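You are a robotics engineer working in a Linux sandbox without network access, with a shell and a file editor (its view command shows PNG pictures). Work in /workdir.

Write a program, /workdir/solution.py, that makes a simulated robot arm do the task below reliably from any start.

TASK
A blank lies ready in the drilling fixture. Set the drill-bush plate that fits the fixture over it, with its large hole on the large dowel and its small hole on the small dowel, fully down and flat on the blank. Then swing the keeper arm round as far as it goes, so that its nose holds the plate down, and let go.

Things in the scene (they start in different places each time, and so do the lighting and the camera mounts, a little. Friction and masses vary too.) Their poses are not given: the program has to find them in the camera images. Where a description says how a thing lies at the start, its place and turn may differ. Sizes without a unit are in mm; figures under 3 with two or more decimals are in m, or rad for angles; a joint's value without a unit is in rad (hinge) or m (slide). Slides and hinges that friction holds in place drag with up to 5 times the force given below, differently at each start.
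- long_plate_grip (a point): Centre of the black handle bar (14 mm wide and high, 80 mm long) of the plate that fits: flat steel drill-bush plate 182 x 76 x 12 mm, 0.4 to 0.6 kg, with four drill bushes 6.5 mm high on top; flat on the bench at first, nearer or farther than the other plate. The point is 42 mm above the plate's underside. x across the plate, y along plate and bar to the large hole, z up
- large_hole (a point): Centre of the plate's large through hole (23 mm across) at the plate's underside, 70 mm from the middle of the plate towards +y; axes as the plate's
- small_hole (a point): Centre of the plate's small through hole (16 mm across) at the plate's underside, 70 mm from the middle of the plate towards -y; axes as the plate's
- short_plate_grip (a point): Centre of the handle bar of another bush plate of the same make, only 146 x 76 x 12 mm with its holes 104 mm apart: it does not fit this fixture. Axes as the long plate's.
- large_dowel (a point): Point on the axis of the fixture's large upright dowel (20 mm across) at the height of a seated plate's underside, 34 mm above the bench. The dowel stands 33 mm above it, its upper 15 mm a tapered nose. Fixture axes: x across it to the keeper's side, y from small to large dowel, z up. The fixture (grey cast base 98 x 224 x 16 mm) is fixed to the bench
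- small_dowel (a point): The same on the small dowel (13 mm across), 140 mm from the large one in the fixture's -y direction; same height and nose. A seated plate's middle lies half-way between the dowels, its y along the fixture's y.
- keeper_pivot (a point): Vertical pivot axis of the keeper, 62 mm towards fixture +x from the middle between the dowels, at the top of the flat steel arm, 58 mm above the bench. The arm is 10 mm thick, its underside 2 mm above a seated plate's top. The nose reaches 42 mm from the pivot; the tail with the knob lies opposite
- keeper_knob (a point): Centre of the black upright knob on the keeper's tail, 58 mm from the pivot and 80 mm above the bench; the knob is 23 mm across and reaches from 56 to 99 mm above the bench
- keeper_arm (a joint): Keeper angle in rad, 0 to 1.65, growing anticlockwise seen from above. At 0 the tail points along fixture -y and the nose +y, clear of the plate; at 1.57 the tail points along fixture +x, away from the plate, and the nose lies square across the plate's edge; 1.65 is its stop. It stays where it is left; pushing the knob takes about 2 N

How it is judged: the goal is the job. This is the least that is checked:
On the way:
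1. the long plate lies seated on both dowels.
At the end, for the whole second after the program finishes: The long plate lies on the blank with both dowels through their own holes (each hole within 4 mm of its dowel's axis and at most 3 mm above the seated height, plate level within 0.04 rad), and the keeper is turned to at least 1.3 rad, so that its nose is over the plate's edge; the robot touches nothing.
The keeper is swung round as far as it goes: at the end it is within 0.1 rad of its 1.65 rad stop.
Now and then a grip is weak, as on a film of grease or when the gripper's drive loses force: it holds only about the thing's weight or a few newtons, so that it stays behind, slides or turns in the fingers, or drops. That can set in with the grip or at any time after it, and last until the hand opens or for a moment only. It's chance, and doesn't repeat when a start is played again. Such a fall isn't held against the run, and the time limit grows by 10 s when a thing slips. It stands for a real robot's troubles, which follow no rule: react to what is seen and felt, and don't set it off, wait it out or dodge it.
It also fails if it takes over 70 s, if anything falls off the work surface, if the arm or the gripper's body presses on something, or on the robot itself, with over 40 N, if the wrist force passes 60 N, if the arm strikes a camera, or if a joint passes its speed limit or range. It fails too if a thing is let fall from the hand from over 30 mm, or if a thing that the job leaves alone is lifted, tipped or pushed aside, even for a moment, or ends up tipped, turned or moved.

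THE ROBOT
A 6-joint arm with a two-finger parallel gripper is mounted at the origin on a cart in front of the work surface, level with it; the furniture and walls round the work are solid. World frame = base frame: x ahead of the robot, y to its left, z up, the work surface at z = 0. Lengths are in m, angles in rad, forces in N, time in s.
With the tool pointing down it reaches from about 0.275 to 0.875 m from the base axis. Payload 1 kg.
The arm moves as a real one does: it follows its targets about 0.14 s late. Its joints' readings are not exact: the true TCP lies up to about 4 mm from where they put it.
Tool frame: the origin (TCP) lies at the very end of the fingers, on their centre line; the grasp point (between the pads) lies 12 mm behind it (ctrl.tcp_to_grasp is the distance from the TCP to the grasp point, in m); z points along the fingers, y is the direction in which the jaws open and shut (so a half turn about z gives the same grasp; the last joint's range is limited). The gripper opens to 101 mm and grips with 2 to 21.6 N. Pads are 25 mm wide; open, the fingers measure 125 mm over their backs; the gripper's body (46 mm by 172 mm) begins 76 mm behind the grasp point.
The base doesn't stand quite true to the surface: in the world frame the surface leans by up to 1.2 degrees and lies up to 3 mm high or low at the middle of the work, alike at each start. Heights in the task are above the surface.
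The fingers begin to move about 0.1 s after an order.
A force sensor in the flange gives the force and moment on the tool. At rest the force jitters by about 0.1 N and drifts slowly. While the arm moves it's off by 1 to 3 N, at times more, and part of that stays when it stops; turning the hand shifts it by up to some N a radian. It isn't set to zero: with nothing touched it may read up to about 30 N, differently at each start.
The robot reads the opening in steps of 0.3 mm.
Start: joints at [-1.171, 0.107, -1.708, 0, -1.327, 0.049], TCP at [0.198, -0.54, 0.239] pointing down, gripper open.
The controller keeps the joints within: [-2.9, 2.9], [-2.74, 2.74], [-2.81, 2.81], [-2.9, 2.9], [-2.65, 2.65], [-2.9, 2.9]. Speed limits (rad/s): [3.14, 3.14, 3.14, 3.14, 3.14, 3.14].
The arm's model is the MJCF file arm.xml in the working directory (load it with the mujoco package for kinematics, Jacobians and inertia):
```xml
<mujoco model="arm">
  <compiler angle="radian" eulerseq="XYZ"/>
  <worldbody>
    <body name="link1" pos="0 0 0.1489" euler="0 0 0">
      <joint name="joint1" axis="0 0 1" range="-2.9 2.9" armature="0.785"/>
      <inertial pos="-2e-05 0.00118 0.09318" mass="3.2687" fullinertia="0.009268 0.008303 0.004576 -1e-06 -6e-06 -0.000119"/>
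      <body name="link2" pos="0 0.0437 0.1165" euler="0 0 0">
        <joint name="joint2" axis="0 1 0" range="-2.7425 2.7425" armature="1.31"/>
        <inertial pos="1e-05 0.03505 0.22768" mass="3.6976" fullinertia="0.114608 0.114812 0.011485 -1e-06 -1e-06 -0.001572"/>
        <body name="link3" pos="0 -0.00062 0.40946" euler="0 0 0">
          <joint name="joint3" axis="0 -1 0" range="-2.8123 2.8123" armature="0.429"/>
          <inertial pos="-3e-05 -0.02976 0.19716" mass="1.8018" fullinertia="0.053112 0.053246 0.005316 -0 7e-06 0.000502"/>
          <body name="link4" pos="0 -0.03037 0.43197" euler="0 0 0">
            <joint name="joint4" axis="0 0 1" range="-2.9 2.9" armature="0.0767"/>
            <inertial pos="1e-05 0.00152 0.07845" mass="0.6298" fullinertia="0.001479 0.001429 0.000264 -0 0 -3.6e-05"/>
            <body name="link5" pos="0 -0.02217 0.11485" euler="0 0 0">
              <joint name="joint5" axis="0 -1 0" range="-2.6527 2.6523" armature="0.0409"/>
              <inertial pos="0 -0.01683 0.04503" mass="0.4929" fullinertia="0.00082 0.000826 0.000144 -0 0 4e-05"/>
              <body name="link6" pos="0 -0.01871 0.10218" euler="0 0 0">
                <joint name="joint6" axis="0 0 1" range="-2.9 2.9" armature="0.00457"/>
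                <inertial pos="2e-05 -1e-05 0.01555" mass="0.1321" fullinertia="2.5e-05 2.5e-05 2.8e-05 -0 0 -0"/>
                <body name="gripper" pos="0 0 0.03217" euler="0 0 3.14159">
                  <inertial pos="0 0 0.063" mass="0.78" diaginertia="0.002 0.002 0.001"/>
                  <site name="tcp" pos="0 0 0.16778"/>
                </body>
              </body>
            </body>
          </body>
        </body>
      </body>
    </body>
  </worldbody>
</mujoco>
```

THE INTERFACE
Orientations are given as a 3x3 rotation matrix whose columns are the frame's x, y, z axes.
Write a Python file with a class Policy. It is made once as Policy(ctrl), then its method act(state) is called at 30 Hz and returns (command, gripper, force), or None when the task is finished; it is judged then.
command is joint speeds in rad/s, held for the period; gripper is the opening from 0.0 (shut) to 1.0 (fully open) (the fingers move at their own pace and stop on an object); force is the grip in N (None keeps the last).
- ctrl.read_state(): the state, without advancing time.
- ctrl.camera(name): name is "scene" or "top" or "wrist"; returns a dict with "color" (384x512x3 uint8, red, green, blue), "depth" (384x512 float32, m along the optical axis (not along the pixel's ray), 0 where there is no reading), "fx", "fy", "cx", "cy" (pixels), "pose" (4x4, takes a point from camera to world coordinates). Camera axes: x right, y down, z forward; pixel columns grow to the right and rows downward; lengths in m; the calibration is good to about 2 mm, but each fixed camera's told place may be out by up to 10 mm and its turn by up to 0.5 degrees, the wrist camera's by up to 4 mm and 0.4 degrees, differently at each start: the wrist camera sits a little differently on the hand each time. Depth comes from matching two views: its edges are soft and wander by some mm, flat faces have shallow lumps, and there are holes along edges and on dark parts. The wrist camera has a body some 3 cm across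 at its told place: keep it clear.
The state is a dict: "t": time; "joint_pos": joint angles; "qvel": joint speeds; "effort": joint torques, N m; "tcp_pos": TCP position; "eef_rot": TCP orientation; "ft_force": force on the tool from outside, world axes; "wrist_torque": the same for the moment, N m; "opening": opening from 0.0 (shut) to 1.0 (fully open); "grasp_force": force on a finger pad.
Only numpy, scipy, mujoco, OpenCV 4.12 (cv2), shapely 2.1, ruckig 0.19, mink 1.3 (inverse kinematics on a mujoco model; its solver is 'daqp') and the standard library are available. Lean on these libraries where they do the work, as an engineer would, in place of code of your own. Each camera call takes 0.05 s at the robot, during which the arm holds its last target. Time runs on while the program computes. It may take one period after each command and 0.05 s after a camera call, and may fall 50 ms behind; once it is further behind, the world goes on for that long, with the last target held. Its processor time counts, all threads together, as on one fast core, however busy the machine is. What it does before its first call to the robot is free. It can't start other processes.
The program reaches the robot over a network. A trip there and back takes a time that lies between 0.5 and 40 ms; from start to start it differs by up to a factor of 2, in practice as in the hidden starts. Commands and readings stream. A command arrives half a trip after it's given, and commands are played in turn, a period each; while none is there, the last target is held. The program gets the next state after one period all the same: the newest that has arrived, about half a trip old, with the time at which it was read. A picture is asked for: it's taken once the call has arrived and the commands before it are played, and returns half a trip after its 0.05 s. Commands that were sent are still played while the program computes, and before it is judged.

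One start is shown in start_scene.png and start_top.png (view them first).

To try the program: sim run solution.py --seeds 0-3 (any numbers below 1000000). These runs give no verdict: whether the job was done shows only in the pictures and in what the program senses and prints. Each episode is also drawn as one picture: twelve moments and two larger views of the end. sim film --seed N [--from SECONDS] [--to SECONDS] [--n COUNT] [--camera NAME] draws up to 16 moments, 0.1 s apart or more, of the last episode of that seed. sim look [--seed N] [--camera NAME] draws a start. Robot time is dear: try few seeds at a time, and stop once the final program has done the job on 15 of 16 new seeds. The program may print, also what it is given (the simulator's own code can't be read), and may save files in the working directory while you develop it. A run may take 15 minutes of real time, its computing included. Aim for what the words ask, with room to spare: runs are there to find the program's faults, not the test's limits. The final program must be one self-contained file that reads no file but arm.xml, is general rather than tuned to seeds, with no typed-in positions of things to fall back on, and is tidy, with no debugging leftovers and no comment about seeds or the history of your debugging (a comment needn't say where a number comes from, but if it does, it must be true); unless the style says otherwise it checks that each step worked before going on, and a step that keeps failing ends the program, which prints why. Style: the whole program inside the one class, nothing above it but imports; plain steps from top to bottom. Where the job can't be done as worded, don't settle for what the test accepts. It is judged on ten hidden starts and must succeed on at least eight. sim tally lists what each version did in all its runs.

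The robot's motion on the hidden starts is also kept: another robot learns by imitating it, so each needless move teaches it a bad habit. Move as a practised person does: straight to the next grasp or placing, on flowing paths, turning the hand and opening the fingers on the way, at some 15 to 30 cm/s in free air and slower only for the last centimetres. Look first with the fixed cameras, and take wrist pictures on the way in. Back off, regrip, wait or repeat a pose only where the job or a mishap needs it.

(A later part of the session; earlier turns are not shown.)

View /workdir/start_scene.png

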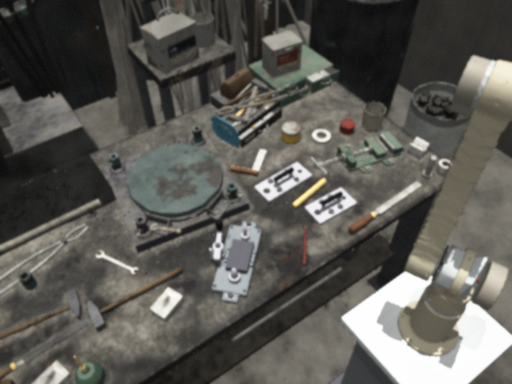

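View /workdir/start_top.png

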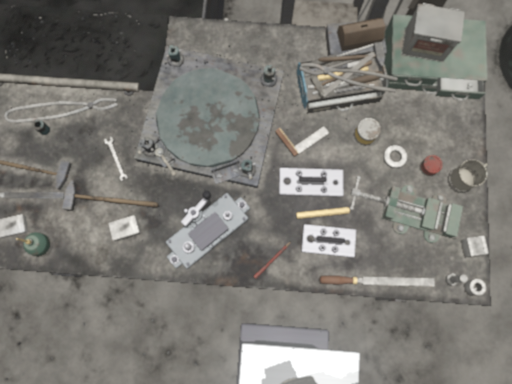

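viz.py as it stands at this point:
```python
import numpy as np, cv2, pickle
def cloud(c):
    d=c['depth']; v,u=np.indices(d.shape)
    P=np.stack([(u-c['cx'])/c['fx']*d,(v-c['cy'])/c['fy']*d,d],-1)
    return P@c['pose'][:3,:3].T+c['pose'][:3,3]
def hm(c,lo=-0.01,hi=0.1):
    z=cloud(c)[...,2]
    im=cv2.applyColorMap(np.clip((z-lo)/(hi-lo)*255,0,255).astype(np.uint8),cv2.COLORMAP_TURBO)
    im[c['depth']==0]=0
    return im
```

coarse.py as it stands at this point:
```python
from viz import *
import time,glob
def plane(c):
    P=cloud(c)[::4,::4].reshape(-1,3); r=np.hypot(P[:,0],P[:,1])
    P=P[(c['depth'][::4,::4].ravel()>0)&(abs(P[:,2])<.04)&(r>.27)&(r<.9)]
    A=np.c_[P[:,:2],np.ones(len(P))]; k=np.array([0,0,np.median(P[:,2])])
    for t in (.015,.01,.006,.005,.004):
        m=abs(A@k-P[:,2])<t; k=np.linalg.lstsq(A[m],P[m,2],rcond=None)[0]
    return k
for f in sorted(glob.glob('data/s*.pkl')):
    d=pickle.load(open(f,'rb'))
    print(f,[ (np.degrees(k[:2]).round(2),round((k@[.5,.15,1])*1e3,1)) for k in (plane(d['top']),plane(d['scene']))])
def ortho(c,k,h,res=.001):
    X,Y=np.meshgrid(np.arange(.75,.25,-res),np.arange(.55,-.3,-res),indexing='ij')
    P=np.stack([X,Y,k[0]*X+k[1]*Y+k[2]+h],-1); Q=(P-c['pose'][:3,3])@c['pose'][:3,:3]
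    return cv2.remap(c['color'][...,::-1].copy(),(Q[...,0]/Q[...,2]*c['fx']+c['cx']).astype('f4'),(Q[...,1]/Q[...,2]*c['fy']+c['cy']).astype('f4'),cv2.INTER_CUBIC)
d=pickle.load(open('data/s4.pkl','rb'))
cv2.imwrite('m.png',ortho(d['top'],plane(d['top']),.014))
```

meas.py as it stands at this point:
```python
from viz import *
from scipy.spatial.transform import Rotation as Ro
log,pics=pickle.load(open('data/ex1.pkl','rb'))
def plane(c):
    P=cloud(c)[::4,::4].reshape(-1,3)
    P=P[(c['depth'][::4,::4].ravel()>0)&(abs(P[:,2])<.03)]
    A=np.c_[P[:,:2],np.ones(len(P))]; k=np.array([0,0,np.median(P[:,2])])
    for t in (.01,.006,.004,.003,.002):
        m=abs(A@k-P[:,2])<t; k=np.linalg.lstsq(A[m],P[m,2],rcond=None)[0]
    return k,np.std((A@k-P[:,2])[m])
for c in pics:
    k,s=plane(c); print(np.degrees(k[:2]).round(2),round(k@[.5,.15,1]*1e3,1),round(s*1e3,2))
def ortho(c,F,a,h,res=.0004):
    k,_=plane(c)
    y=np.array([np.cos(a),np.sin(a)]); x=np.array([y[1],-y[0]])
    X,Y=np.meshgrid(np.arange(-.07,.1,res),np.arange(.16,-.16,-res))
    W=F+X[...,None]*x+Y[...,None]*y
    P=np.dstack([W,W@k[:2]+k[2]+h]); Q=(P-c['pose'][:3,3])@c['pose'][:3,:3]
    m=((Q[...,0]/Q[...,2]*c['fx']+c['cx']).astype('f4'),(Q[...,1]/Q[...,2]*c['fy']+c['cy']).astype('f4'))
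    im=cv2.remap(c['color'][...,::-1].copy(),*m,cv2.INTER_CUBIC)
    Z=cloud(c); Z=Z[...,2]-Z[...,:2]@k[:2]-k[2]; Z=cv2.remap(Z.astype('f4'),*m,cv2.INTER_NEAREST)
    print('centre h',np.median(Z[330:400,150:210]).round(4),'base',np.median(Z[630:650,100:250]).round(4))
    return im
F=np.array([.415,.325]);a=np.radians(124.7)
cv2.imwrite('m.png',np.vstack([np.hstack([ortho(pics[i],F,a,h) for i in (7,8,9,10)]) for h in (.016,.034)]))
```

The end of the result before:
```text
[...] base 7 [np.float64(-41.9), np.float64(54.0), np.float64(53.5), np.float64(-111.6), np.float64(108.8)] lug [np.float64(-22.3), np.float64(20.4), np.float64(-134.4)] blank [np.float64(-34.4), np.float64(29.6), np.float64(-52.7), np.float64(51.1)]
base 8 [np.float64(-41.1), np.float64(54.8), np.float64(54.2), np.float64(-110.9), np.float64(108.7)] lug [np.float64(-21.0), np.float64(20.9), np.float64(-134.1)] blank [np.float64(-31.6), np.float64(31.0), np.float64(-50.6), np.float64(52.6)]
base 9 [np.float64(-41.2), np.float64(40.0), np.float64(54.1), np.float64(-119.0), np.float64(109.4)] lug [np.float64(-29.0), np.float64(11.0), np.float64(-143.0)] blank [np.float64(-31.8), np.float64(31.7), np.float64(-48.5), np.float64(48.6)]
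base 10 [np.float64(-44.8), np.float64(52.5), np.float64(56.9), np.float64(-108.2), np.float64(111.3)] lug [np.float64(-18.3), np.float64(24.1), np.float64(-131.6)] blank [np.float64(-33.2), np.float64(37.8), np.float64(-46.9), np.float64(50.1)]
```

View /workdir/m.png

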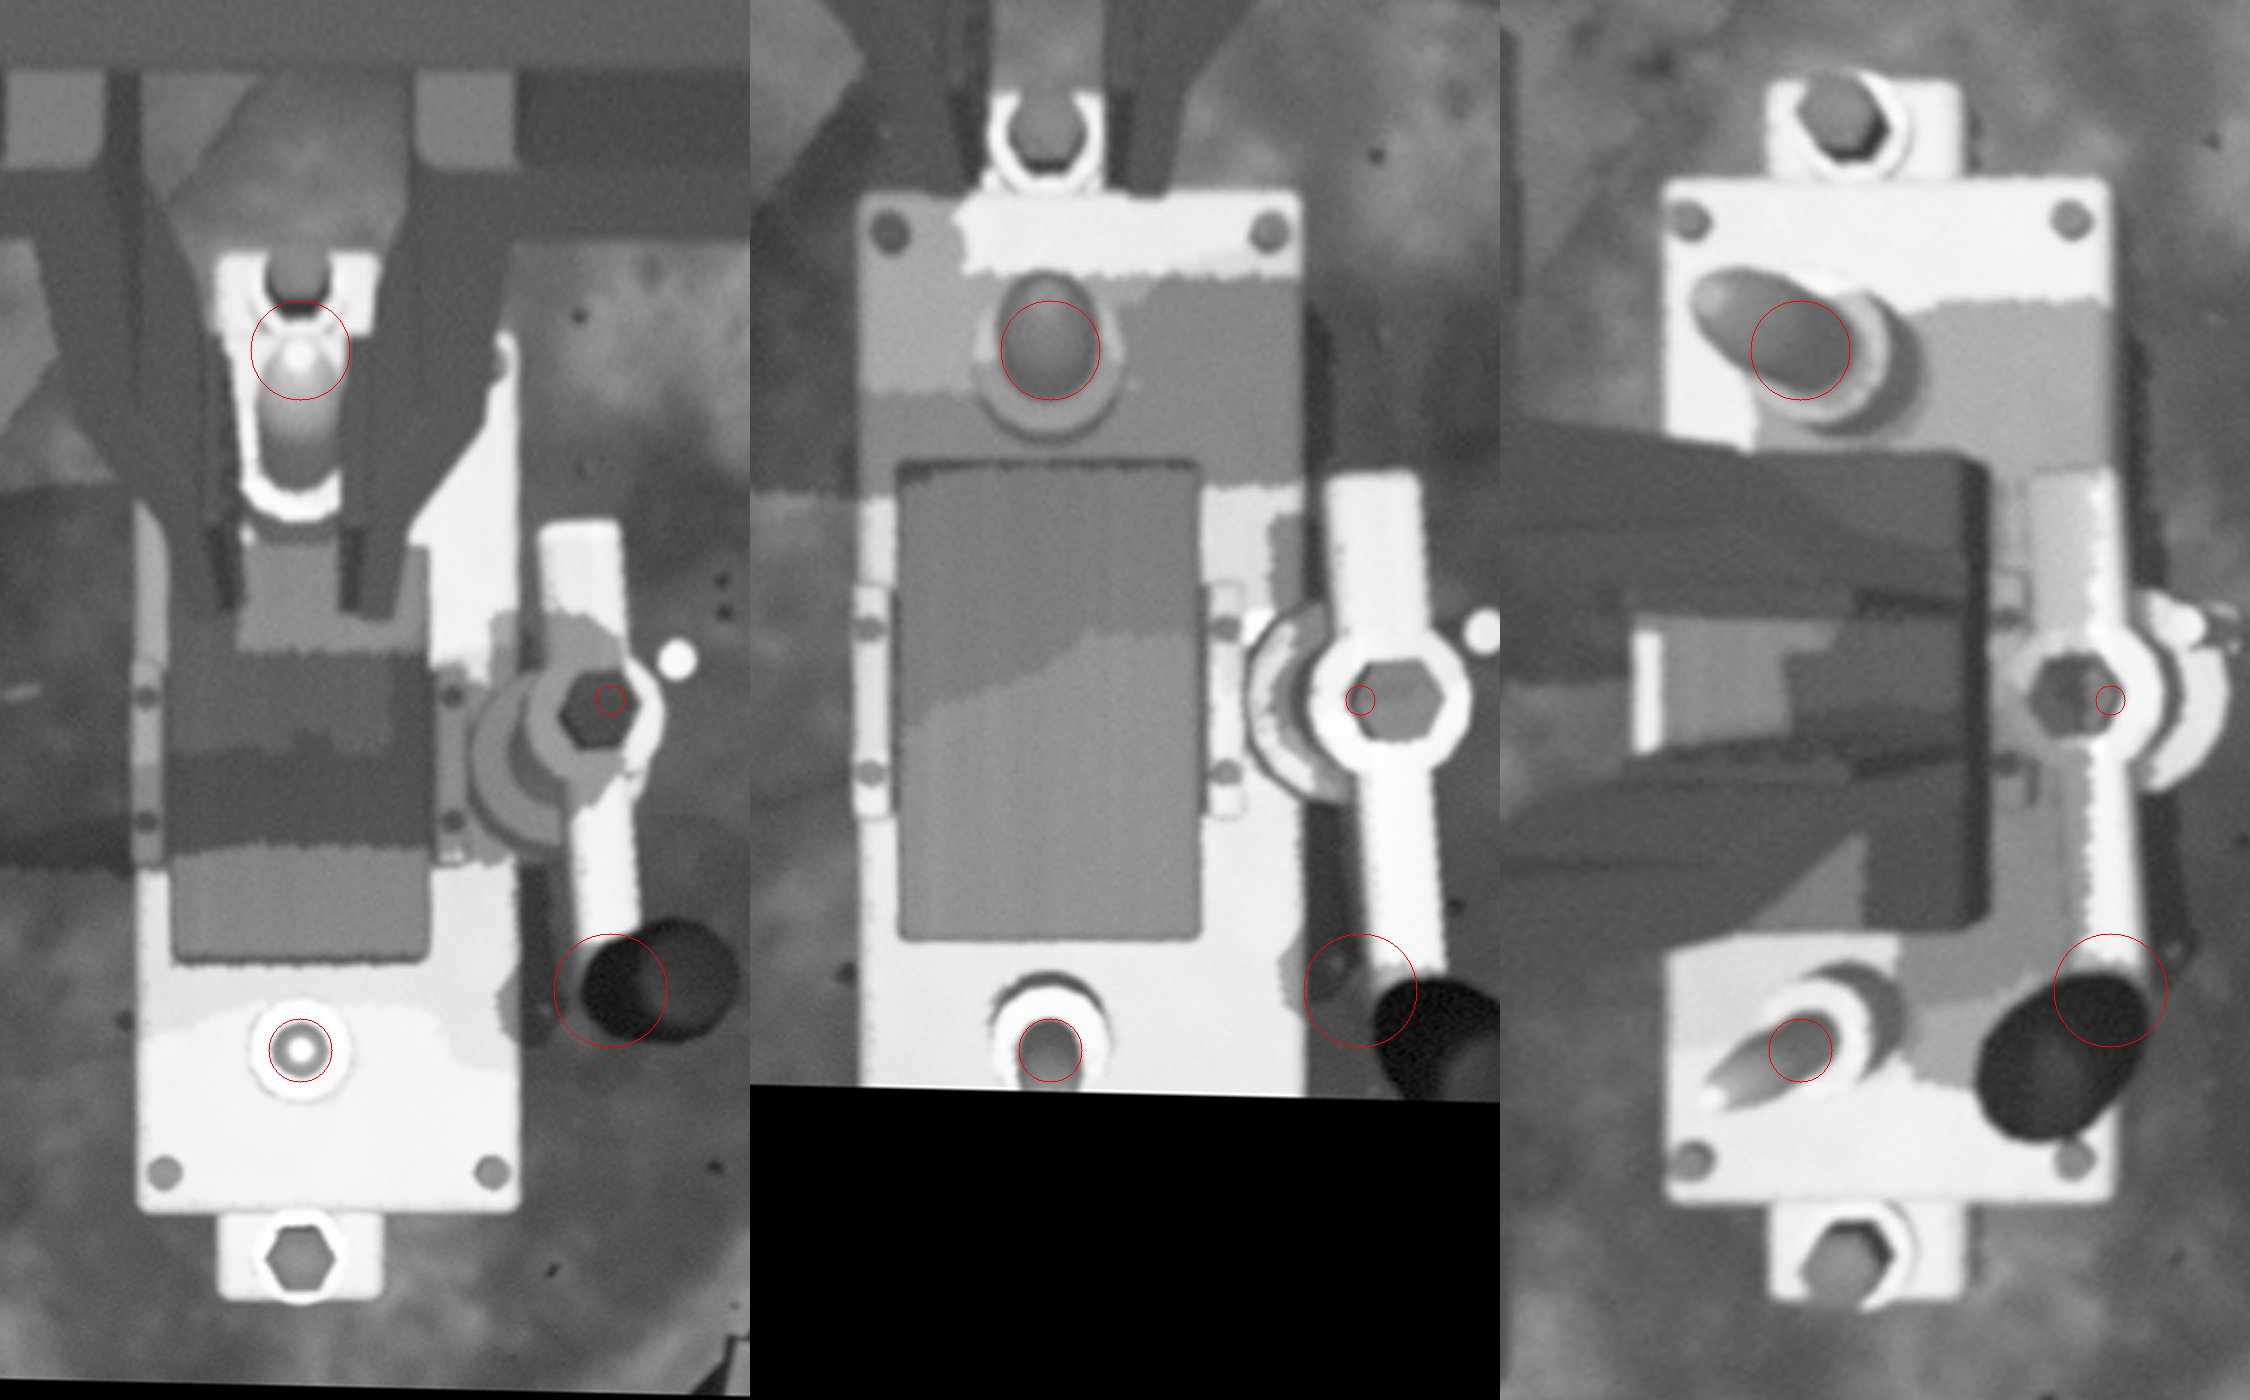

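```bash
cd /workdir; cat > solution.py <<'E'
import cv2
import mink
import mujoco
import numpy as np
from scipy.ndimage import gaussian_filter1d
from scipy.spatial.transform import Rotation


class Policy:
    """Seats the long drill-bush plate on the fixture's dowels and swings the keeper over it.

    The steps are generators that yield one command per period; a step that fails raises
    RuntimeError. Poses are 4x4 matrices. The hand's target is a vector (x, y, z, yaw, tilt
    about x, tilt about y), moved by smooth strokes that add up where they overlap.
    """

    DT = 1 / 30
    START_JOINTS = (-1.171, 0.107, -1.708, 0.0, -1.327, 0.049)
    JOINT_SPEED = 2.6
    WRIST_RANGE = 2.75
    SPEED = 0.24                    # mean speed in free air
    TURN_SPEED = 1.3                # mean turning speed of the hand
    STROKE = 0.101                  # full opening of the fingers
    GRIP = 21.6
    OPEN = 0.05                     # opening round the handle and the knob
    TRIES = 5

    PLATE = (0.038, 0.091, 0.012)   # half width, half length, thickness
    HOLES = ((0.07, 0.0115), (-0.07, 0.008))    # y, radius
    BUSHES = [(x, y) for x in (-0.023, 0.023) for y in (-0.035, 0.035)]
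    GRASP_HEIGHT = 0.027            # TCP above the plate's underside
    BASE = (-0.0412, 0.0543, -0.1098, 0.1098, 0.016)    # top faces: x range, y range, height
    BLANK = (-0.0302, 0.0302, -0.0478, 0.0478, 0.034)
    SEAT = 0.034
    DOWEL_TOP = 0.067
    PIVOT_X = 0.062
    TAIL = 0.058
    KNOB_RADIUS = 0.0115
    KNOB_TOP = 0.099
    KEEPER_STOP = 1.65

    def __init__(self, ctrl):
        cv2.setNumThreads(1)
        self.ctrl = ctrl
        self.arm = mink.Configuration(mujoco.MjModel.from_xml_path("arm.xml"))
        self.arm.update(np.array(self.START_JOINTS))
        self.tcp_task = mink.FrameTask("tcp", "site", position_cost=1.0, orientation_cost=0.3)
        self.limits = [mink.ConfigurationLimit(self.arm.model, min_distance_from_limits=0.03)]
        self.home = self.to_vector(self.arm.get_transform_frame_to_world("tcp", "site").as_matrix())
        self.target = self.home.copy()      # where the hand is told to be now
        self.goal = self.home.copy()        # where it will be when all strokes are done
        self.strokes = []
        self.gap = self.STROKE
        self.plate_model = self.make_plate_model()
        self.fixture_model = self.make_fixture_model()
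        self.steps = self.job()

    def act(self, state):
        self.state = state
        return next(self.steps, None)

    # ------------------------------------------------------------------ the job

    def job(self):
        try:
            self.survey()
            yield from self.repeat("seating the plate", self.fit_plate, self.recover)
            yield from self.repeat("closing the keeper", self.close_keeper, self.leave_knob)
            print("Done: the plate is seated and the keeper is at its stop.")
        except RuntimeError as why:
            print(f"Stopped: {why}")

    def repeat(self, name, step, recover):
        for attempt in range(self.TRIES):
            try:
                if attempt:
                    yield from recover()
                yield from step()
                return
            except RuntimeError as why:
                print(f"{self.state['t']:.1f} s, {name}: {why}")
                yield from self.halt()
        raise RuntimeError(f"{name} failed {self.TRIES} times")

    def fit_plate(self):
        yield from self.reach_plate()
        yield from self.grip_plate()
        yield from self.lift_plate()
        yield from self.carry_plate()
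        yield from self.seat_plate()
        yield from self.release_plate()

    def survey(self):
        """Find the bench, the fixture and the long plate with the top camera."""
        self.mount = np.linalg.inv(self.hand()) @ self.ctrl.camera("wrist")["pose"]
        self.off_centre = 0.0
        self.fixture_measured = False
        self.holding = False
        picture = self.picture("top")
        self.bench = self.find_bench(picture)
        self.clutter = self.points(picture, self.bench, step=2)
        self.fixture = self.search(picture, self.draw_fixture, "fixture")
        self.plate = self.search(picture, self.draw_plate, "long plate")
        self.plate_to_fixture = self.fixture[:3, 3] - self.plate[:3, 3]

    def reach_plate(self):
        """Come down over the handle, correcting the aim from a wrist picture on the way."""
        self.grasp = self.choose_grasp()
        self.gap = self.OPEN
        hover = self.to_vector(self.plate @ self.shift(z=0.11) @ self.grasp)
        yield from self.wait(self.move(hover) - 0.3)
        self.move(self.to_vector(self.plate @ self.shift(z=0.065) @ self.grasp), 0.7)
        yield from self.wait(0.35)

        picture = self.picture("wrist")
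        self.plate = self.measure_plate(picture, self.plate, either_way=True)
        if self.plate_to_fixture is not None:       # takes out the top camera's own offset
            self.fixture[:3, 3] = self.plate[:3, 3] + self.plate_to_fixture
            self.bench[2, 3] += (np.linalg.inv(self.bench) @ self.plate)[2, 3]
            self.plate_to_fixture = None
        self.way_out = self.find_way_out(picture)
        self.grasp = min(self.grasps(), key=lambda g: -(self.plate @ g)[:3, 0] @ self.hand()[:3, 0])

        self.zero_force()
        self.move(self.to_vector(self.plate @ self.shift(z=0.065) @ self.grasp), 0.4)
        self.move(self.to_vector(self.plate @ self.grasp), 0.75)
        yield from self.wait(0.75, self.check_free)

    def grip_plate(self):
        self.gap = 0.0
        for _ in range(45):
            yield self.command()
            if self.opening() < 0.008 or (self.opening() < 0.018 and self.state["grasp_force"] > 1):
                break
        yield from self.wait(0.1)
        if not 0.011 < self.opening() < 0.018:
            raise RuntimeError("the fingers did not close on the handle")
        self.holding = True

    def lift_plate(self):
        """Lift the plate clear of its neighbours and see how it hangs in the fingers."""
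        self.pick_up = self.goal.copy()
        self.carry_height = self.clear_height()
        if self.way_out.any():
            yield from self.wait(self.move_by((0, 0, 0.004), 0.2) - 0.1, self.check_held)
            yield from self.wait(self.move_by(self.way_out, 0.5) - 0.15, self.check_held)
        rise = max(self.carry_height - self.plate[2, 3], 0.045)
        yield from self.wait(0.5 * self.move_by((0, 0, rise), 0.8), self.check_held)
        self.measure_grasp(self.picture("wrist"))

    def carry_plate(self):
        """Bring the plate over the dowels, passing the fixture's side to get a picture of it."""
        def over(x=0.0, y=0.0):
            height = self.carry_height - self.fixture[2, 3]
            return self.to_vector(self.fixture @ self.shift(x, y, height) @ self.grasp)

        if self.fixture_measured:
            yield from self.wait(self.move(over()) - 0.2, self.check_held)
            self.measure_grasp(self.picture("wrist"))
        else:
            yield from self.wait(self.move(over(-0.08, -0.03)) - 0.25, self.check_held)
            self.move(over(-0.04, -0.015), 0.8)
            yield from self.wait(0.3, self.check_held)
            picture = self.picture("wrist")
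            self.measure_grasp(picture)
            self.fixture = self.measure(picture, self.fixture_model, self.fixture, "fixture")[0]
            self.fixture_measured = True
        yield from self.wait(self.move(over(), 0.6) - 0.25, self.check_held)

    def seat_plate(self):
        """Lower the plate over the dowels, yielding sideways, until the blank carries it."""
        def at(height):
            return self.to_vector(self.fixture @ self.shift(z=height) @ self.grasp)

        yield from self.wait(self.move(at(self.DOWEL_TOP - 0.002), 0.65) - 0.25, self.check_held)
        self.zero_force()
        self.move(at(self.SEAT + 0.002), 1.0)
        for period in range(90):
            yield self.command()
            self.check_held()
            force = self.force()
            height = (np.linalg.inv(self.fixture) @ self.hand() @ np.linalg.inv(self.grasp))[2, 3]
            if force[2] > (6 if height < self.SEAT + 0.003 else 14):
                break
            push = np.sign(force[:2]) * np.clip(np.abs(force[:2]) - 3, 0, 15)
            creep = 0.012 if period > 22 else 0.0
            self.move_by(self.DT * np.array([*(0.0005 * push), -creep]), self.DT)
        self.strokes = []
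        self.goal = self.target.copy()
        self.move_by((0, 0, max(self.state["tcp_pos"][2] - self.target[2], 0)), 0.1)
        if abs(height - self.SEAT) > 0.005:
            self.fixture_measured = False
            raise RuntimeError(f"the plate stopped {1000 * (height - self.SEAT):.0f} mm above its seat")

    def release_plate(self):
        """Let go and check that the plate lies on its seat."""
        self.gap = self.OPEN
        self.holding = False
        yield from self.wait(0.27)
        picture = self.picture("wrist")
        seat = self.fixture @ self.shift(z=self.SEAT)
        self.plate = self.measure_plate(picture, seat)
        error = np.linalg.inv(seat) @ self.plate
        holes = np.array([error[:3, 3] + y * (error[:3, 1] - (0, 1, 0)) for y, _ in self.HOLES])
        if np.abs(holes[:, :2]).max() > 0.005 or holes[:, 2].max() > 0.003 or error[2, 2] < np.cos(0.04):
            self.fixture_measured = False
            raise RuntimeError("the plate does not lie flat on its seat")
        self.keeper = self.measure_keeper(picture)

    def recover(self):
        """After a mishap: set down what is still held, then find the plate again."""
        if self.holding and self.opening() > 0.008:
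            yield from self.set_down()
        self.holding = False
        self.gap = self.OPEN
        yield from self.wait(0.3)
        lookout = self.goal.copy()
        lookout[2], lookout[4:] = self.bench[2, 3] + 0.19, 0
        yield from self.wait(self.move(lookout) + 0.15)
        try:
            picture = self.picture("wrist")
            rough = self.search(picture, self.draw_plate, "long plate")
            self.plate = self.measure_plate(picture, rough, either_way=True)
        except RuntimeError:
            yield from self.wait(self.move(self.home) + 0.15)
            self.plate = self.search(self.picture("top"), self.draw_plate, "long plate")
        if self.plate[2, 2] < np.cos(0.8):
            raise RuntimeError("the plate lies too steeply to be gripped")

    def set_down(self):
        """Lower the plate where it was picked up, or on the fixture if it is there already."""
        if np.linalg.norm(self.goal[:2] - self.fixture[:2, 3]) > 0.03:
            back = self.pick_up.copy()
            back[:3] = *(back[:2] + self.way_out[:2]), self.goal[2]
            yield from self.wait(self.move(back))
        self.zero_force()
        while self.force()[2] < 7 and self.opening() > 0.008 and self.goal[2] > self.bench[2, 3] + 0.02:
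            self.move_by((0, 0, -0.04 * self.DT), self.DT)
            yield self.command()
        self.move_by((0, 0, max(self.state["tcp_pos"][2] - self.target[2], 0)), 0.1)

    def close_keeper(self):
        """Take the knob loosely between the fingers and lead it round until the stop is felt."""
        def at(angle, height):
            tail = self.fixture @ self.shift(x=self.PIVOT_X) @ self.turn(angle) @ self.shift(y=-self.TAIL)
            return self.to_vector(tail @ self.shift(z=height) @ hold @ self.shift(y=-self.off_centre))

        def wrist_needed(candidate):
            yaws = [self.to_vector(self.fixture @ self.turn(a) @ candidate)[3] for a in (0, self.KEEPER_STOP)]
            return max(abs(self.azimuth(self.fixture) - yaw) for yaw in yaws) + 9 * (yaws[1] < yaws[0])

        hold = min((self.shift(z=-self.GRASP_HEIGHT) @ g for g in self.grasps()), key=wrist_needed)
        above, level = self.KNOB_TOP + 0.018, 0.071
        self.zero_force()
        rise = at(self.keeper, above)[2] - self.goal[2]
        yield from self.wait(0.5 * self.move_by((0, 0, rise), 0.5), self.check_free)
        yield from self.wait(self.move(at(self.keeper, above)) - 0.15, self.check_free)
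        yield from self.wait(self.move(at(self.keeper, level), 0.55) - 0.15, self.check_free)
        self.gap = 2 * self.KNOB_RADIUS + 0.003
        yield from self.wait(0.2, self.check_free)

        angle, speed, drag = self.keeper, 0.0, []
        near = self.KEEPER_STOP - 0.1
        while True:
            speed = min(speed + 4 * self.DT, self.TURN_SPEED + 0.3, np.sqrt(0.25 ** 2 + 7 * max(near - angle, 0)))
            angle += speed * self.DT
            self.move(at(angle, level), self.DT)
            yield self.command()
            reached = self.angle_of(self.state["tcp_pos"])
            resistance = -self.force() @ (self.fixture @ self.turn(reached))[:3, 0]
            if reached < near - 0.05 or not drag:
                drag.append(resistance)
            if resistance > np.median(drag[-8:]) + 7 and reached > near - 0.05 or resistance > 25:
                break
            if reached > self.KEEPER_STOP + 0.25:
                raise RuntimeError("no stop was felt")
        self.move(at(reached - 0.02, level), 0.15)
        yield from self.leave_knob()
        if self.keeper < self.KEEPER_STOP - 0.12:
            raise RuntimeError(f"the keeper stands at {self.keeper:.2f} rad")

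    def leave_knob(self):
        self.gap = self.OPEN
        yield from self.wait(0.2)
        rise = self.fixture[2, 3] + self.KNOB_TOP + 0.035 - self.goal[2]
        yield from self.wait(self.move_by((0, 0, rise), 0.55) + 0.1)
        self.keeper = self.measure_keeper(self.picture("wrist"))

    # ------------------------------------------------------------------ planning

    def grasps(self):
        """The two poses of the hand on the handle, in the plate's frame."""
        down = np.diag([1.0, -1.0, -1.0, 1.0])
        return [self.shift(z=self.GRASP_HEIGHT) @ self.turn(a) @ down for a in (-np.pi / 2, np.pi / 2)]

    def choose_grasp(self):
        """Prefer the camera over the small hole, if the last joint allows it at both ends."""
        def wrist_needed(grasp):
            return max(abs(self.azimuth(p) - self.to_vector(p @ grasp)[3]) for p in (self.plate, self.fixture))

        first, second = self.grasps()
        return first if wrist_needed(first) < max(self.WRIST_RANGE, wrist_needed(second)) else second

    def clear_height(self):
        """Height for the plate's underside that clears everything between here and the fixture."""
        start, end = self.plate[:2, 3], self.fixture[:2, 3]
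        spots = self.clutter[self.clutter[:, 2] < 0.2]
        along = np.clip((spots[:, :2] - start) @ (end - start) / np.sum((end - start) ** 2), 0, 1)
        close = np.linalg.norm(spots[:, :2] - start - along[:, None] * (end - start), axis=1) < 0.1
        return self.fixture[2, 3] + max(spots[close, 2].max(), self.KNOB_TOP) + 0.012

    def find_way_out(self, picture):
        """Shortest slide that frees the plate from anything hanging over it."""
        def within(points, margin):
            return (np.abs(points[..., :2]) < np.array(self.PLATE[:2]) + margin).all(-1)

        if (np.linalg.inv(self.bench) @ self.plate)[2, 3] > 0.005:
            return np.zeros(3)
        spots = self.points(picture, self.plate, step=2)
        spots = spots[within(spots, 0.07) & (spots[:, 2] > 0.004) & (spots[:, 2] < 0.07)]
        own = (np.abs(spots[:, 0]) < 0.034) & (np.abs(spots[:, 1]) < 0.05)
        own |= (np.abs(spots[:, 0]) < 0.02) & (np.abs(spots[:, 1]) < 0.066)
        high = spots[~own & (spots[:, 2] > 0.018)]
        if within(high, 0.004).sum() < 4:
            return np.zeros(3)
        around = spots[~within(spots, 0.005)]
        best, best_cost = np.zeros(3), np.inf
        for angle in np.arange(16) * np.pi / 8:
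            for length in np.arange(0.01, 0.065, 0.005):
                slide = length * np.array([np.cos(angle), np.sin(angle), 0])
                if within(high - slide, 0.008).sum() < 3:
                    cost = length + 0.001 * within(around - slide, 0.004).sum()
                    if cost < best_cost:
                        best, best_cost = slide, cost
                    break
        return self.plate[:3, :3] @ best

    # ------------------------------------------------------------------ feeling

    def opening(self):
        return self.state["opening"] * self.STROKE

    def zero_force(self):
        self.force_zero = self.state["ft_force"].copy()

    def force(self):
        return self.state["ft_force"] - self.force_zero

    def check_free(self):
        if np.linalg.norm(self.force()) > 15:
            raise RuntimeError("the hand ran into something")

    def check_held(self):
        if self.opening() < 0.008:
            raise RuntimeError("the plate slipped out of the fingers")
        if np.linalg.norm(self.force()) > 35:
            raise RuntimeError("the plate ran into something")

    # ------------------------------------------------------------------ seeing

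    def picture(self, name):
        picture = dict(self.ctrl.camera(name))
        picture["grey"] = cv2.cvtColor(picture["color"], cv2.COLOR_RGB2GRAY).astype(np.float32)
        picture["depth"] = cv2.medianBlur(picture["depth"], 3)
        return picture

    def points(self, picture, frame, step=1, grey=False):
        """The picture's points in the given frame, optionally with their grey values."""
        rows, columns = np.nonzero(picture["depth"][::step, ::step])
        rows, columns = rows * step, columns * step
        rays = np.c_[(columns - picture["cx"]) / picture["fx"], (rows - picture["cy"]) / picture["fy"],
                     np.ones(len(rows))]
        spots = self.apply(np.linalg.inv(frame) @ picture["pose"], rays * picture["depth"][rows, columns, None])
        return np.c_[spots, picture["grey"][rows, columns]] if grey else spots

    def find_bench(self, picture):
        """Frame on the work surface, above or below the world's origin."""
        spots = self.points(picture, np.eye(4), step=4)
        reach = np.hypot(spots[:, 0], spots[:, 1])
        spots = spots[(np.abs(spots[:, 2]) < 0.04) & (reach > 0.275) & (reach < 0.875)]
        return self.fit_plane(spots, spots[:, 2], 0.003)

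    def search(self, picture, draw, name):
        """Rough pose of a thing, by matching its drawing to maps of height and brightness."""
        spots = self.points(picture, self.bench, grey=True)
        spots = spots[(np.abs(spots[:, 2] - 0.045) < 0.07) & (np.hypot(spots[:, 0], spots[:, 1]) < 0.875)]
        spots = spots[np.hypot(spots[:, 0], spots[:, 1]) > 0.22]
        low, high = spots[:, :2].min(0) - 0.08, spots[:, :2].max(0) + 0.08
        _, place, angle = self.match(spots, draw, low, high, 0.006, np.radians(np.arange(0, 360, 10)))
        angles = angle + np.radians(np.r_[-8:9:2, 172:189:2])
        score, place, angle = self.match(spots, draw, place - 0.18, place + 0.18, 0.003, angles)
        if score < 0.5:
            raise RuntimeError(f"the {name} is not to be seen")
        return self.bench @ self.shift(*place) @ self.turn(angle)

    def match(self, spots, draw, low, high, cell, angles):
        size = np.ceil((high - low) / cell).astype(int)
        index = np.round((spots[:, :2] - low) / cell).astype(int)
        inside = ((index >= 0) & (index < size)).all(1)
        flat = index[inside, 0] * size[1] + index[inside, 1]

        def total(weights):
            sums = np.bincount(flat, weights, size.prod()).reshape(size).astype(np.float32)
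            return cv2.GaussianBlur(sums, (0, 0), 0.7)

        count = total(None) + 1e-3
        maps = [total(spots[inside, 2] / 0.02) / count, total(np.log(spots[inside, 3] / 60 + 0.3)) / count]
        half = int(0.15 / cell)
        x, y = np.mgrid[-half:half + 1, -half:half + 1] * cell
        best = (-1.0, None, None)
        for angle in angles:
            c, s = np.cos(angle), np.sin(angle)
            *drawings, mask = draw(c * x + s * y, c * y - s * x)
            mask = (mask / mask.sum()).astype(np.float32)
            score = 0
            for seen, drawing in zip(maps, drawings):
                drawing = cv2.GaussianBlur(drawing.astype(np.float32), (0, 0), 0.7)
                drawing -= (drawing * mask).sum()
                drawing *= mask / np.sqrt((drawing ** 2 * mask).sum())
                mean, square, product = (cv2.matchTemplate(a, b, cv2.TM_CCORR)
                                         for a, b in ((seen, mask), (seen ** 2, mask), (seen, drawing)))
                score = score + 0.5 * product / np.sqrt(np.maximum(square - mean ** 2, 0) + 0.02)
            peak = np.unravel_index(score.argmax(), score.shape)
            if score[peak] > best[0]:
                best = (score[peak], low + (np.array(peak) + half) * cell, angle)
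        return best

    def draw_plate(self, x, y):
        """Height, brightness and extent of the long plate seen from above."""
        face = (np.abs(x) < self.PLATE[0]) & (np.abs(y) < self.PLATE[1])
        for centre, radius in self.HOLES:
            face &= np.hypot(x, y - centre) > radius
        handle = (np.abs(x) < 0.007) & (np.abs(y) < 0.04)
        bushes = np.hypot(np.abs(x) - self.BUSHES[-1][0], np.abs(y) - self.BUSHES[-1][1]) < 0.008
        extent = (np.abs(x) < self.PLATE[0] + 0.014) & (np.abs(y) < self.PLATE[1] + 0.014)
        return 0.012 * face + 0.037 * handle + 0.006 * bushes, 1.0 * face - 1.3 * handle - 0.6 * bushes, extent

    def draw_fixture(self, x, y):
        """Height, brightness and extent of the fixture, its keeper open, seen from above."""
        def box(x0, x1, y0, y1, _=None):
            return (x > x0) & (x < x1) & (y > y0) & (y < y1)

        base, blank = box(*self.BASE) | box(-0.021, 0.021, -0.134, 0.134), box(*self.BLANK)
        dowels = np.hypot(x, np.abs(y) - 0.07) < 0.008
        keeper = box(self.PIVOT_X - 0.009, self.PIVOT_X + 0.009, -self.TAIL, 0.042)
        keeper |= np.hypot(x - self.PIVOT_X, y) < 0.016
        knob = np.hypot(x - self.PIVOT_X - 0.004, y + self.TAIL) < self.KNOB_RADIUS
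        parts = [knob, keeper, dowels, blank, base]
        return (np.select(parts, [0.09, 0.058, 0.058, 0.034, 0.016]), np.select(parts, [-0.5, 1.3, 0.8, 0.5, 1.0]),
                box(-0.058, 0.088, -0.128, 0.128))

    def outline(self, x0, x1, y0, y1, z):
        """Points along a rectangle's sides, with outward normals."""
        xs, ys = np.arange(x0 + 0.004, x1 - 0.003, 0.002), np.arange(y0 + 0.004, y1 - 0.003, 0.004)
        return ([(x, y, z, 0, side, 0) for x in xs for y, side in ((y0, -1), (y1, 1))]
                + [(x, y, z, side, 0, 0) for y in ys for x, side in ((x0, -1), (x1, 1))])

    def make_plate_model(self):
        """Points on the plate's top face and along its edges."""
        w, l, z = self.PLATE
        face = [(x, y, z) for x in np.linspace(-w + 0.005, w - 0.005, 12) for y in np.linspace(-l + 0.005, l - 0.005, 30)
                if abs(x) > 0.016 and abs(abs(y) - self.BUSHES[-1][1]) > 0.014]
        rims = [(r * np.cos(a), y + r * np.sin(a), z, -np.cos(a), -np.sin(a), 0)
                for y, r in self.HOLES for a in np.arange(20) * np.pi / 10]
        return np.array(face), np.array(self.outline(-w, w, -l, l, z) + rims)

    def make_fixture_model(self):
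        """Points on the blank, the base and the bench round it, and along the first two's edges."""
        face = [(x, y, self.BLANK[4]) for x in np.linspace(-0.024, 0.024, 7) for y in np.linspace(-0.04, 0.04, 11)]
        face += [(x, s * y, self.BASE[4]) for x in (-0.033, -0.025, 0.025, 0.035, 0.045)
                 for y in np.linspace(0.06, 0.1, 7) for s in (-1, 1)]
        face += [(x, y, 0) for x in np.linspace(-0.15, 0.15, 16) for y in np.linspace(-0.2, 0.2, 21)
                 if not (-0.07 < x < 0.1 and abs(y) < 0.15)]
        return np.array(face), np.array(self.outline(*self.BASE) + self.outline(*self.BLANK))

    def sample(self, picture, pose, spots):
        """Grey value at each model point, and how far above the point the surface seen there lies."""
        view = np.linalg.inv(picture["pose"]) @ pose
        rays = self.apply(view, spots)
        u = (rays[..., 0] / rays[..., 2] * picture["fx"] + picture["cx"]).astype(np.float32)
        v = (rays[..., 1] / rays[..., 2] * picture["fy"] + picture["cy"]).astype(np.float32)
        depth = cv2.remap(picture["depth"], u, v, cv2.INTER_NEAREST)
        excess = (depth / rays[..., 2] - 1) * (rays @ view[:3, 2])
        return cv2.remap(picture["grey"], u, v, cv2.INTER_CUBIC), np.where(depth > 0, excess, np.nan)

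    def measure(self, picture, model, pose, name):
        """Refine a pose: height and tilt from the depth of faces, place and turn from their edges.

        Returns the pose and the number of edge points that agree with it.
        """
        face, edges = model
        for reach in (0.024, 0.012, 0.006):
            excess = self.sample(picture, pose, face[None])[1][0]
            seen = np.abs(excess) < 4 * reach
            if seen.sum() < 25:
                raise RuntimeError(f"the {name} is not where it should be")
            pose = pose @ self.fit_plane(face[seen], excess[seen], 0.001)

            sight = np.linalg.inv(pose) @ picture["pose"][:, 3]
            sight = sight[:3] - edges[:, :3]
            sharp = edges[(sight * edges[:, 3:]).sum(1) < 0.06 * sight[:, 2]]     # no side wall in view
            offsets = np.arange(-reach, reach, 0.0005)
            grey, excess = self.sample(picture, pose, sharp[:, None, :3] + offsets[:, None] * sharp[:, None, 3:])
            contrast = np.abs(gaussian_filter1d(grey, 1.5, axis=1, order=1))[:, 6:-6]
            contrast *= (np.abs(excess[:, :-12]) < 0.004) & (excess[:, 12:] < -0.005)
            found = contrast.max(1) > 1.5
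            if found.sum() < 25:
                raise RuntimeError(f"the {name} is not where it should be")
            x, y, _, nx, ny, _ = sharp[found].T
            change, residual = self.solve(np.c_[nx, ny, x * ny - y * nx],
                                          offsets[6:-6][contrast[found].argmax(1)], 0.0007)
            pose = pose @ self.shift(*change[:2]) @ self.turn(change[2])
        agree = np.abs(residual) < 0.0015
        if (nx[agree] ** 2).sum() < 12 or (ny[agree] ** 2).sum() < 10:
            raise RuntimeError(f"too little of the {name}'s outline is seen")
        return pose, agree.sum()

    def measure_plate(self, picture, guess, either_way=False):
        pose, agreement = self.measure(picture, self.plate_model, guess, "plate")
        if either_way:
            turned, other = self.measure(picture, self.plate_model, pose @ self.turn(np.pi), "plate")
            if other > agreement + 5:
                return turned
        return pose

    def measure_grasp(self, picture):
        """Measure the hand's pose on the plate that it holds."""
        hand = picture["pose"] @ np.linalg.inv(self.mount)
        plate = self.measure_plate(picture, hand @ np.linalg.inv(self.grasp))
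        self.grasp = np.linalg.inv(plate) @ hand
        if -self.grasp[2, 2] < np.cos(0.15) or self.grasp[2, 3] > self.GRASP_HEIGHT + 0.009:
            raise RuntimeError("the plate has shifted in the fingers")
        self.off_centre = np.linalg.inv(self.grasp)[1, 3] + 0.042 * self.grasp[2, 1]

    def measure_keeper(self, picture):
        """Keeper angle, from the top of its knob."""
        spots = self.points(picture, self.fixture @ self.shift(x=self.PIVOT_X), step=2)
        cap = spots[(np.abs(spots[:, 2] - self.KNOB_TOP) < 0.006) & (spots[:, 0] > -0.016)
                    & (np.abs(np.hypot(spots[:, 0], spots[:, 1]) - self.TAIL) < 0.018)]
        if len(cap) < 10:
            raise RuntimeError("the keeper's knob is not to be seen")
        x, y, _ = np.median(cap, axis=0)
        return np.arctan2(x, -y)

    def angle_of(self, point):
        """Keeper angle at which the tail points to a given world point."""
        x, y, _ = self.apply(np.linalg.inv(self.fixture), point)
        return np.arctan2(x - self.PIVOT_X, -y)

    def fit_plane(self, spots, heights, noise):
        """Pose that lifts and tilts the xy plane to the given heights."""
        middle = np.median(heights)
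        (sx, sy, z), _ = self.solve(np.c_[spots[:, :2], np.ones(len(spots))], heights - middle, noise)
        plane = self.shift(z=middle + z)
        plane[:3, :3] = Rotation.from_rotvec([np.arctan(sy), -np.arctan(sx), 0]).as_matrix()
        return plane

    @staticmethod
    def solve(rows, values, noise):
        """Least squares that give less and less weight to outliers; returns solution and residuals."""
        residual = values
        for scale in noise * np.array([16, 10, 6, 4, 3, 2, 1.5, 1, 1, 1]):
            weight = 1 / (1 + (residual / scale) ** 2)
            solution = np.linalg.lstsq(rows * weight[:, None], values * weight, rcond=1e-4)[0]
            residual = values - rows @ solution
        return solution, residual

    # ------------------------------------------------------------------ moving

    def move(self, goal, seconds=None):
        """Add a stroke that ends at the goal; returns its duration."""
        change = goal - self.goal
        if seconds is None:
            seconds = max(np.linalg.norm(change[:3]) / self.SPEED, np.linalg.norm(change[3:]) / self.TURN_SPEED, 0.6)
        self.strokes.append([change, seconds, 0.0])
        self.goal = self.goal + change
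        return seconds

    def move_by(self, offset, seconds):
        return self.move(self.goal + np.r_[offset, 0, 0, 0], seconds)

    def wait(self, seconds, check=None):
        for _ in range(round(seconds / self.DT)):
            yield self.command()
            if check:
                check()

    def halt(self):
        """Drop all strokes and return to where the hand was when the trouble was noticed."""
        self.strokes = []
        self.goal = self.target.copy()
        yield from self.wait(self.move_by(self.state["tcp_pos"] - self.goal[:3], 0.3))

    def command(self):
        """Advance the strokes by one period and turn the new target into joint speeds."""
        self.target = self.goal.copy()
        for stroke in self.strokes:
            stroke[2] = done = min(stroke[2] + self.DT / stroke[1], 1.0)
            self.target -= stroke[0] * (1 - done * done * (3 - 2 * done))
        self.strokes = [stroke for stroke in self.strokes if stroke[2] < 1]
        self.tcp_task.set_target(mink.SE3.from_matrix(self.to_pose(self.target)))
        before = self.arm.q
        for _ in range(2):
            speed = mink.solve_ik(self.arm, [self.tcp_task], self.DT, "daqp", damping=1e-6, limits=self.limits)
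            self.arm.integrate_inplace(speed, self.DT)
        speed = (self.arm.q - before) / self.DT
        speed /= max(1.0, np.abs(speed).max() / self.JOINT_SPEED)
        self.arm.update(before + speed * self.DT)
        return speed, self.gap / self.STROKE, self.GRIP

    # ------------------------------------------------------------------ geometry

    def hand(self):
        pose = self.shift(*self.state["tcp_pos"])
        pose[:3, :3] = self.state["eef_rot"]
        return pose

    def to_pose(self, vector):
        pose = self.shift(*vector[:3])
        pose[:3, :3] = Rotation.from_rotvec([*vector[4:], 0]).as_matrix()
        return pose @ self.turn(vector[3]) @ np.diag([1.0, -1.0, -1.0, 1.0])

    def to_vector(self, pose):
        """The yaw is kept within half a turn of the arm's direction, as the last joint needs."""
        axis = np.cross((0, 0, -1), pose[:3, 2])
        tilt = axis / np.sinc(np.arccos(np.clip(-pose[2, 2], -1, 1)) / np.pi)
        x, y, _ = Rotation.from_rotvec(-tilt).apply(pose[:3, 0])
        yaw = (np.arctan2(y, x) - self.azimuth(pose) + np.pi) % (2 * np.pi) - np.pi + self.azimuth(pose)
        return np.r_[pose[:3, 3], yaw, tilt[:2]]

    @staticmethod
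    def azimuth(pose):
        return np.arctan2(pose[1, 3], pose[0, 3])

    @staticmethod
    def apply(pose, spots):
        return spots @ pose[:3, :3].T + pose[:3, 3]

    @staticmethod
    def shift(x=0.0, y=0.0, z=0.0):
        pose = np.eye(4)
        pose[:3, 3] = x, y, z
        return pose

    @staticmethod
    def turn(angle):
        pose = np.eye(4)
        pose[:2, :2] = (np.cos(angle), -np.sin(angle)), (np.sin(angle), np.cos(angle))
        return pose
E
cat > off.py <<'E'
from viz import *
from solution import Policy
import glob,time
np.set_printoptions(precision=1,suppress=True,linewidth=200)
class C:
    def camera(s,n): return s.d[n]
def desc(T): return np.r_[T[:3,3]*1e3,np.degrees([np.arctan2(T[1,1],T[0,1]),T[0,2],T[1,2]])]
def over(p,pic,T,model,im):
    r=p.apply(np.linalg.inv(pic['pose'])@T,model[1][:,:3]); f=im.shape[1]/512
    for x,y,z in r: cv2.circle(im,(int((x/z*pic['fx']+pic['cx']+.5)*f),int((y/z*pic['fy']+pic['cy']+.5)*f)),1,(0,0,255),-1)
if __name__=='__main__':
  c=C(); p=Policy(c); m0=p.match
  def m(*a):
    r=m0(*a); print('  %.2f'%r[0],end=''); return r
  p.match=m; ims=[]
  for f in sorted(glob.glob('data/s*.pkl')):
    c.d=pickle.load(open(f,'rb')); p.state=c.d['st']; t=time.process_time(); p.survey()
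    print(f,round(time.process_time()-t,2),desc(p.plate),desc(p.fixture),round(p.clear_height(),3))
    im=cv2.resize(c.d['top']['color'][...,::-1],None,fx=2.4,fy=2.4); over(p,c.d['top'],p.plate,p.plate_model,im); over(p,c.d['top'],p.fixture,p.fixture_model,im); ims.append(im[300:720,330:980])
  cv2.imwrite('m.png',np.vstack([np.hstack(ims[i:i+3]) for i in (0,3,6)]))
  log,pics=pickle.load(open('data/ex1.pkl','rb')); P,F=p.plate,p.fixture
  for i in range(1,11):
    c.d={'wrist':pics[i]}; t=time.process_time(); pic=p.picture('wrist')
    try:
      T,n=p.measure(pic,*((p.plate_model,P) if i<5 else (p.fixture_model,F)),'x'); print(i,desc(T),n,round(time.process_time()-t,3))
      if i<5:
        p.plate=T; p.bench[2,3]=-.0065; t=time.process_time(); print('   flipped',p.measure(pic,p.plate_model,T@p.turn(np.pi),'x')[1],p.find_way_out(pic)*1e3,round(time.process_time()-t,3))
        if i>1: print(desc(p.search(pic,p.draw_plate,'p')))
      else: p.fixture=T; print('   keeper %.3f'%p.measure_keeper(pic))
    except RuntimeError as e: print(i,e)
E
OMP_NUM_THREADS=1 python off.py
```

View /workdir/m.png

```text
  0.82  0.82  0.83  0.82data/s0.pkl 0.3 [646.5  12.4   5.9  80.   -0.2   0.6] [415.5 384.4   0.9 122.   -0.2   0.6] 0.112
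  0.80  0.79  0.77  0.80data/s1.pkl 0.28 [632.4 -17.2  -6.1  88.   -0.1   0.3] [440.4 300.8  -8.3 138.   -0.1   0.3] 0.103
  0.76  0.75  0.76  0.77data/s10.pkl 0.28 [563.  -26.1   0.3 112.   -0.2   0.3] [440.  360.9  -2.  126.   -0.2   0.3] 0.109
  0.75  0.72  0.85  0.85data/s11.pkl 0.28 [436.1  29.9  -1.4 110.    0.1   0.7] [439.1 374.9  -5.6 134.    0.1   0.7] 0.105
  0.84  0.82  0.76  0.80data/s12.pkl 0.28 [555.1 -27.2  -3.8 106.   -0.5   0.4] [450.1 317.8  -7.4 138.   -0.5   0.4] 0.104
  0.76  0.76  0.78  0.79data/s18.pkl 0.28 [450.5 -43.6  -9.4  94.   -0.1   0.4] [435.5 208.4 -11.2 126.   -0.1   0.4] 0.1
  0.78  0.76  0.82  0.84data/s20.pkl 0.28 [536.2   8.   11.1 118.   -0.2   1.1] [419.2 241.9   6.3 130.   -0.2   1.1] 0.117
  0.75  0.76  0.84  0.84data/s23.pkl 0.28 [522.6  20.5  -5.6 122.   -0.5   0.7] [450.7 380.4 -10.5 134.   -0.5   0.7] 0.101
  0.83  0.83  0.75  0.80data/s4.pkl 0.28 [646.7 -63.7  -2.   84.    0.    0.6] [415.7 326.3  -6.  126.    0.    0.6] 0.105
1 [656.5 -66.6  -3.7  83.7  -0.1   0.6] 60 0.004
   flipped 52 [0. 0. 0.] 0.01
2 [656.1 -66.4  -4.3  83.9  -0.3   0.4] 165 0.004
   flipped 141 [0. 0. 0.] 0.013
  0.71  0.72[474.1 -23.9  -6.3 130.    0.    0.6]
3 [655.9 -66.6  -4.6  83.9  -0.3   0.5] 158 0.005
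   flipped 138 [0. 0. 0.] 0.015
  0.67  0.63[490.7 -43.2  -6.1 -52.    0.    0.6]
4 [656.2 -66.4  -4.3  83.9  -0.5   0.5] 174 0.005
   flipped 143 [0. 0. 0.] 0.014
  0.70  0.72[474.8 -24.1  -6.3 130.    0.    0.6]
5 the x is not where it should be
6 too little of the x's outline is seen
7 [422.4 318.3  -8.5 126.   -0.1   0.5] 118 0.004
   keeper 0.025
8 [422.8 319.1  -9.2 126.   -0.1   0.5] 133 0.005
   keeper 0.033
9 [422.4 319.5  -9.6 126.   -0.2   0.5] 168 0.005
   keeper 0.039
10 [423.4 322.6  -9.3 126.    0.    0.6] 115 0.004
   keeper 0.081
```

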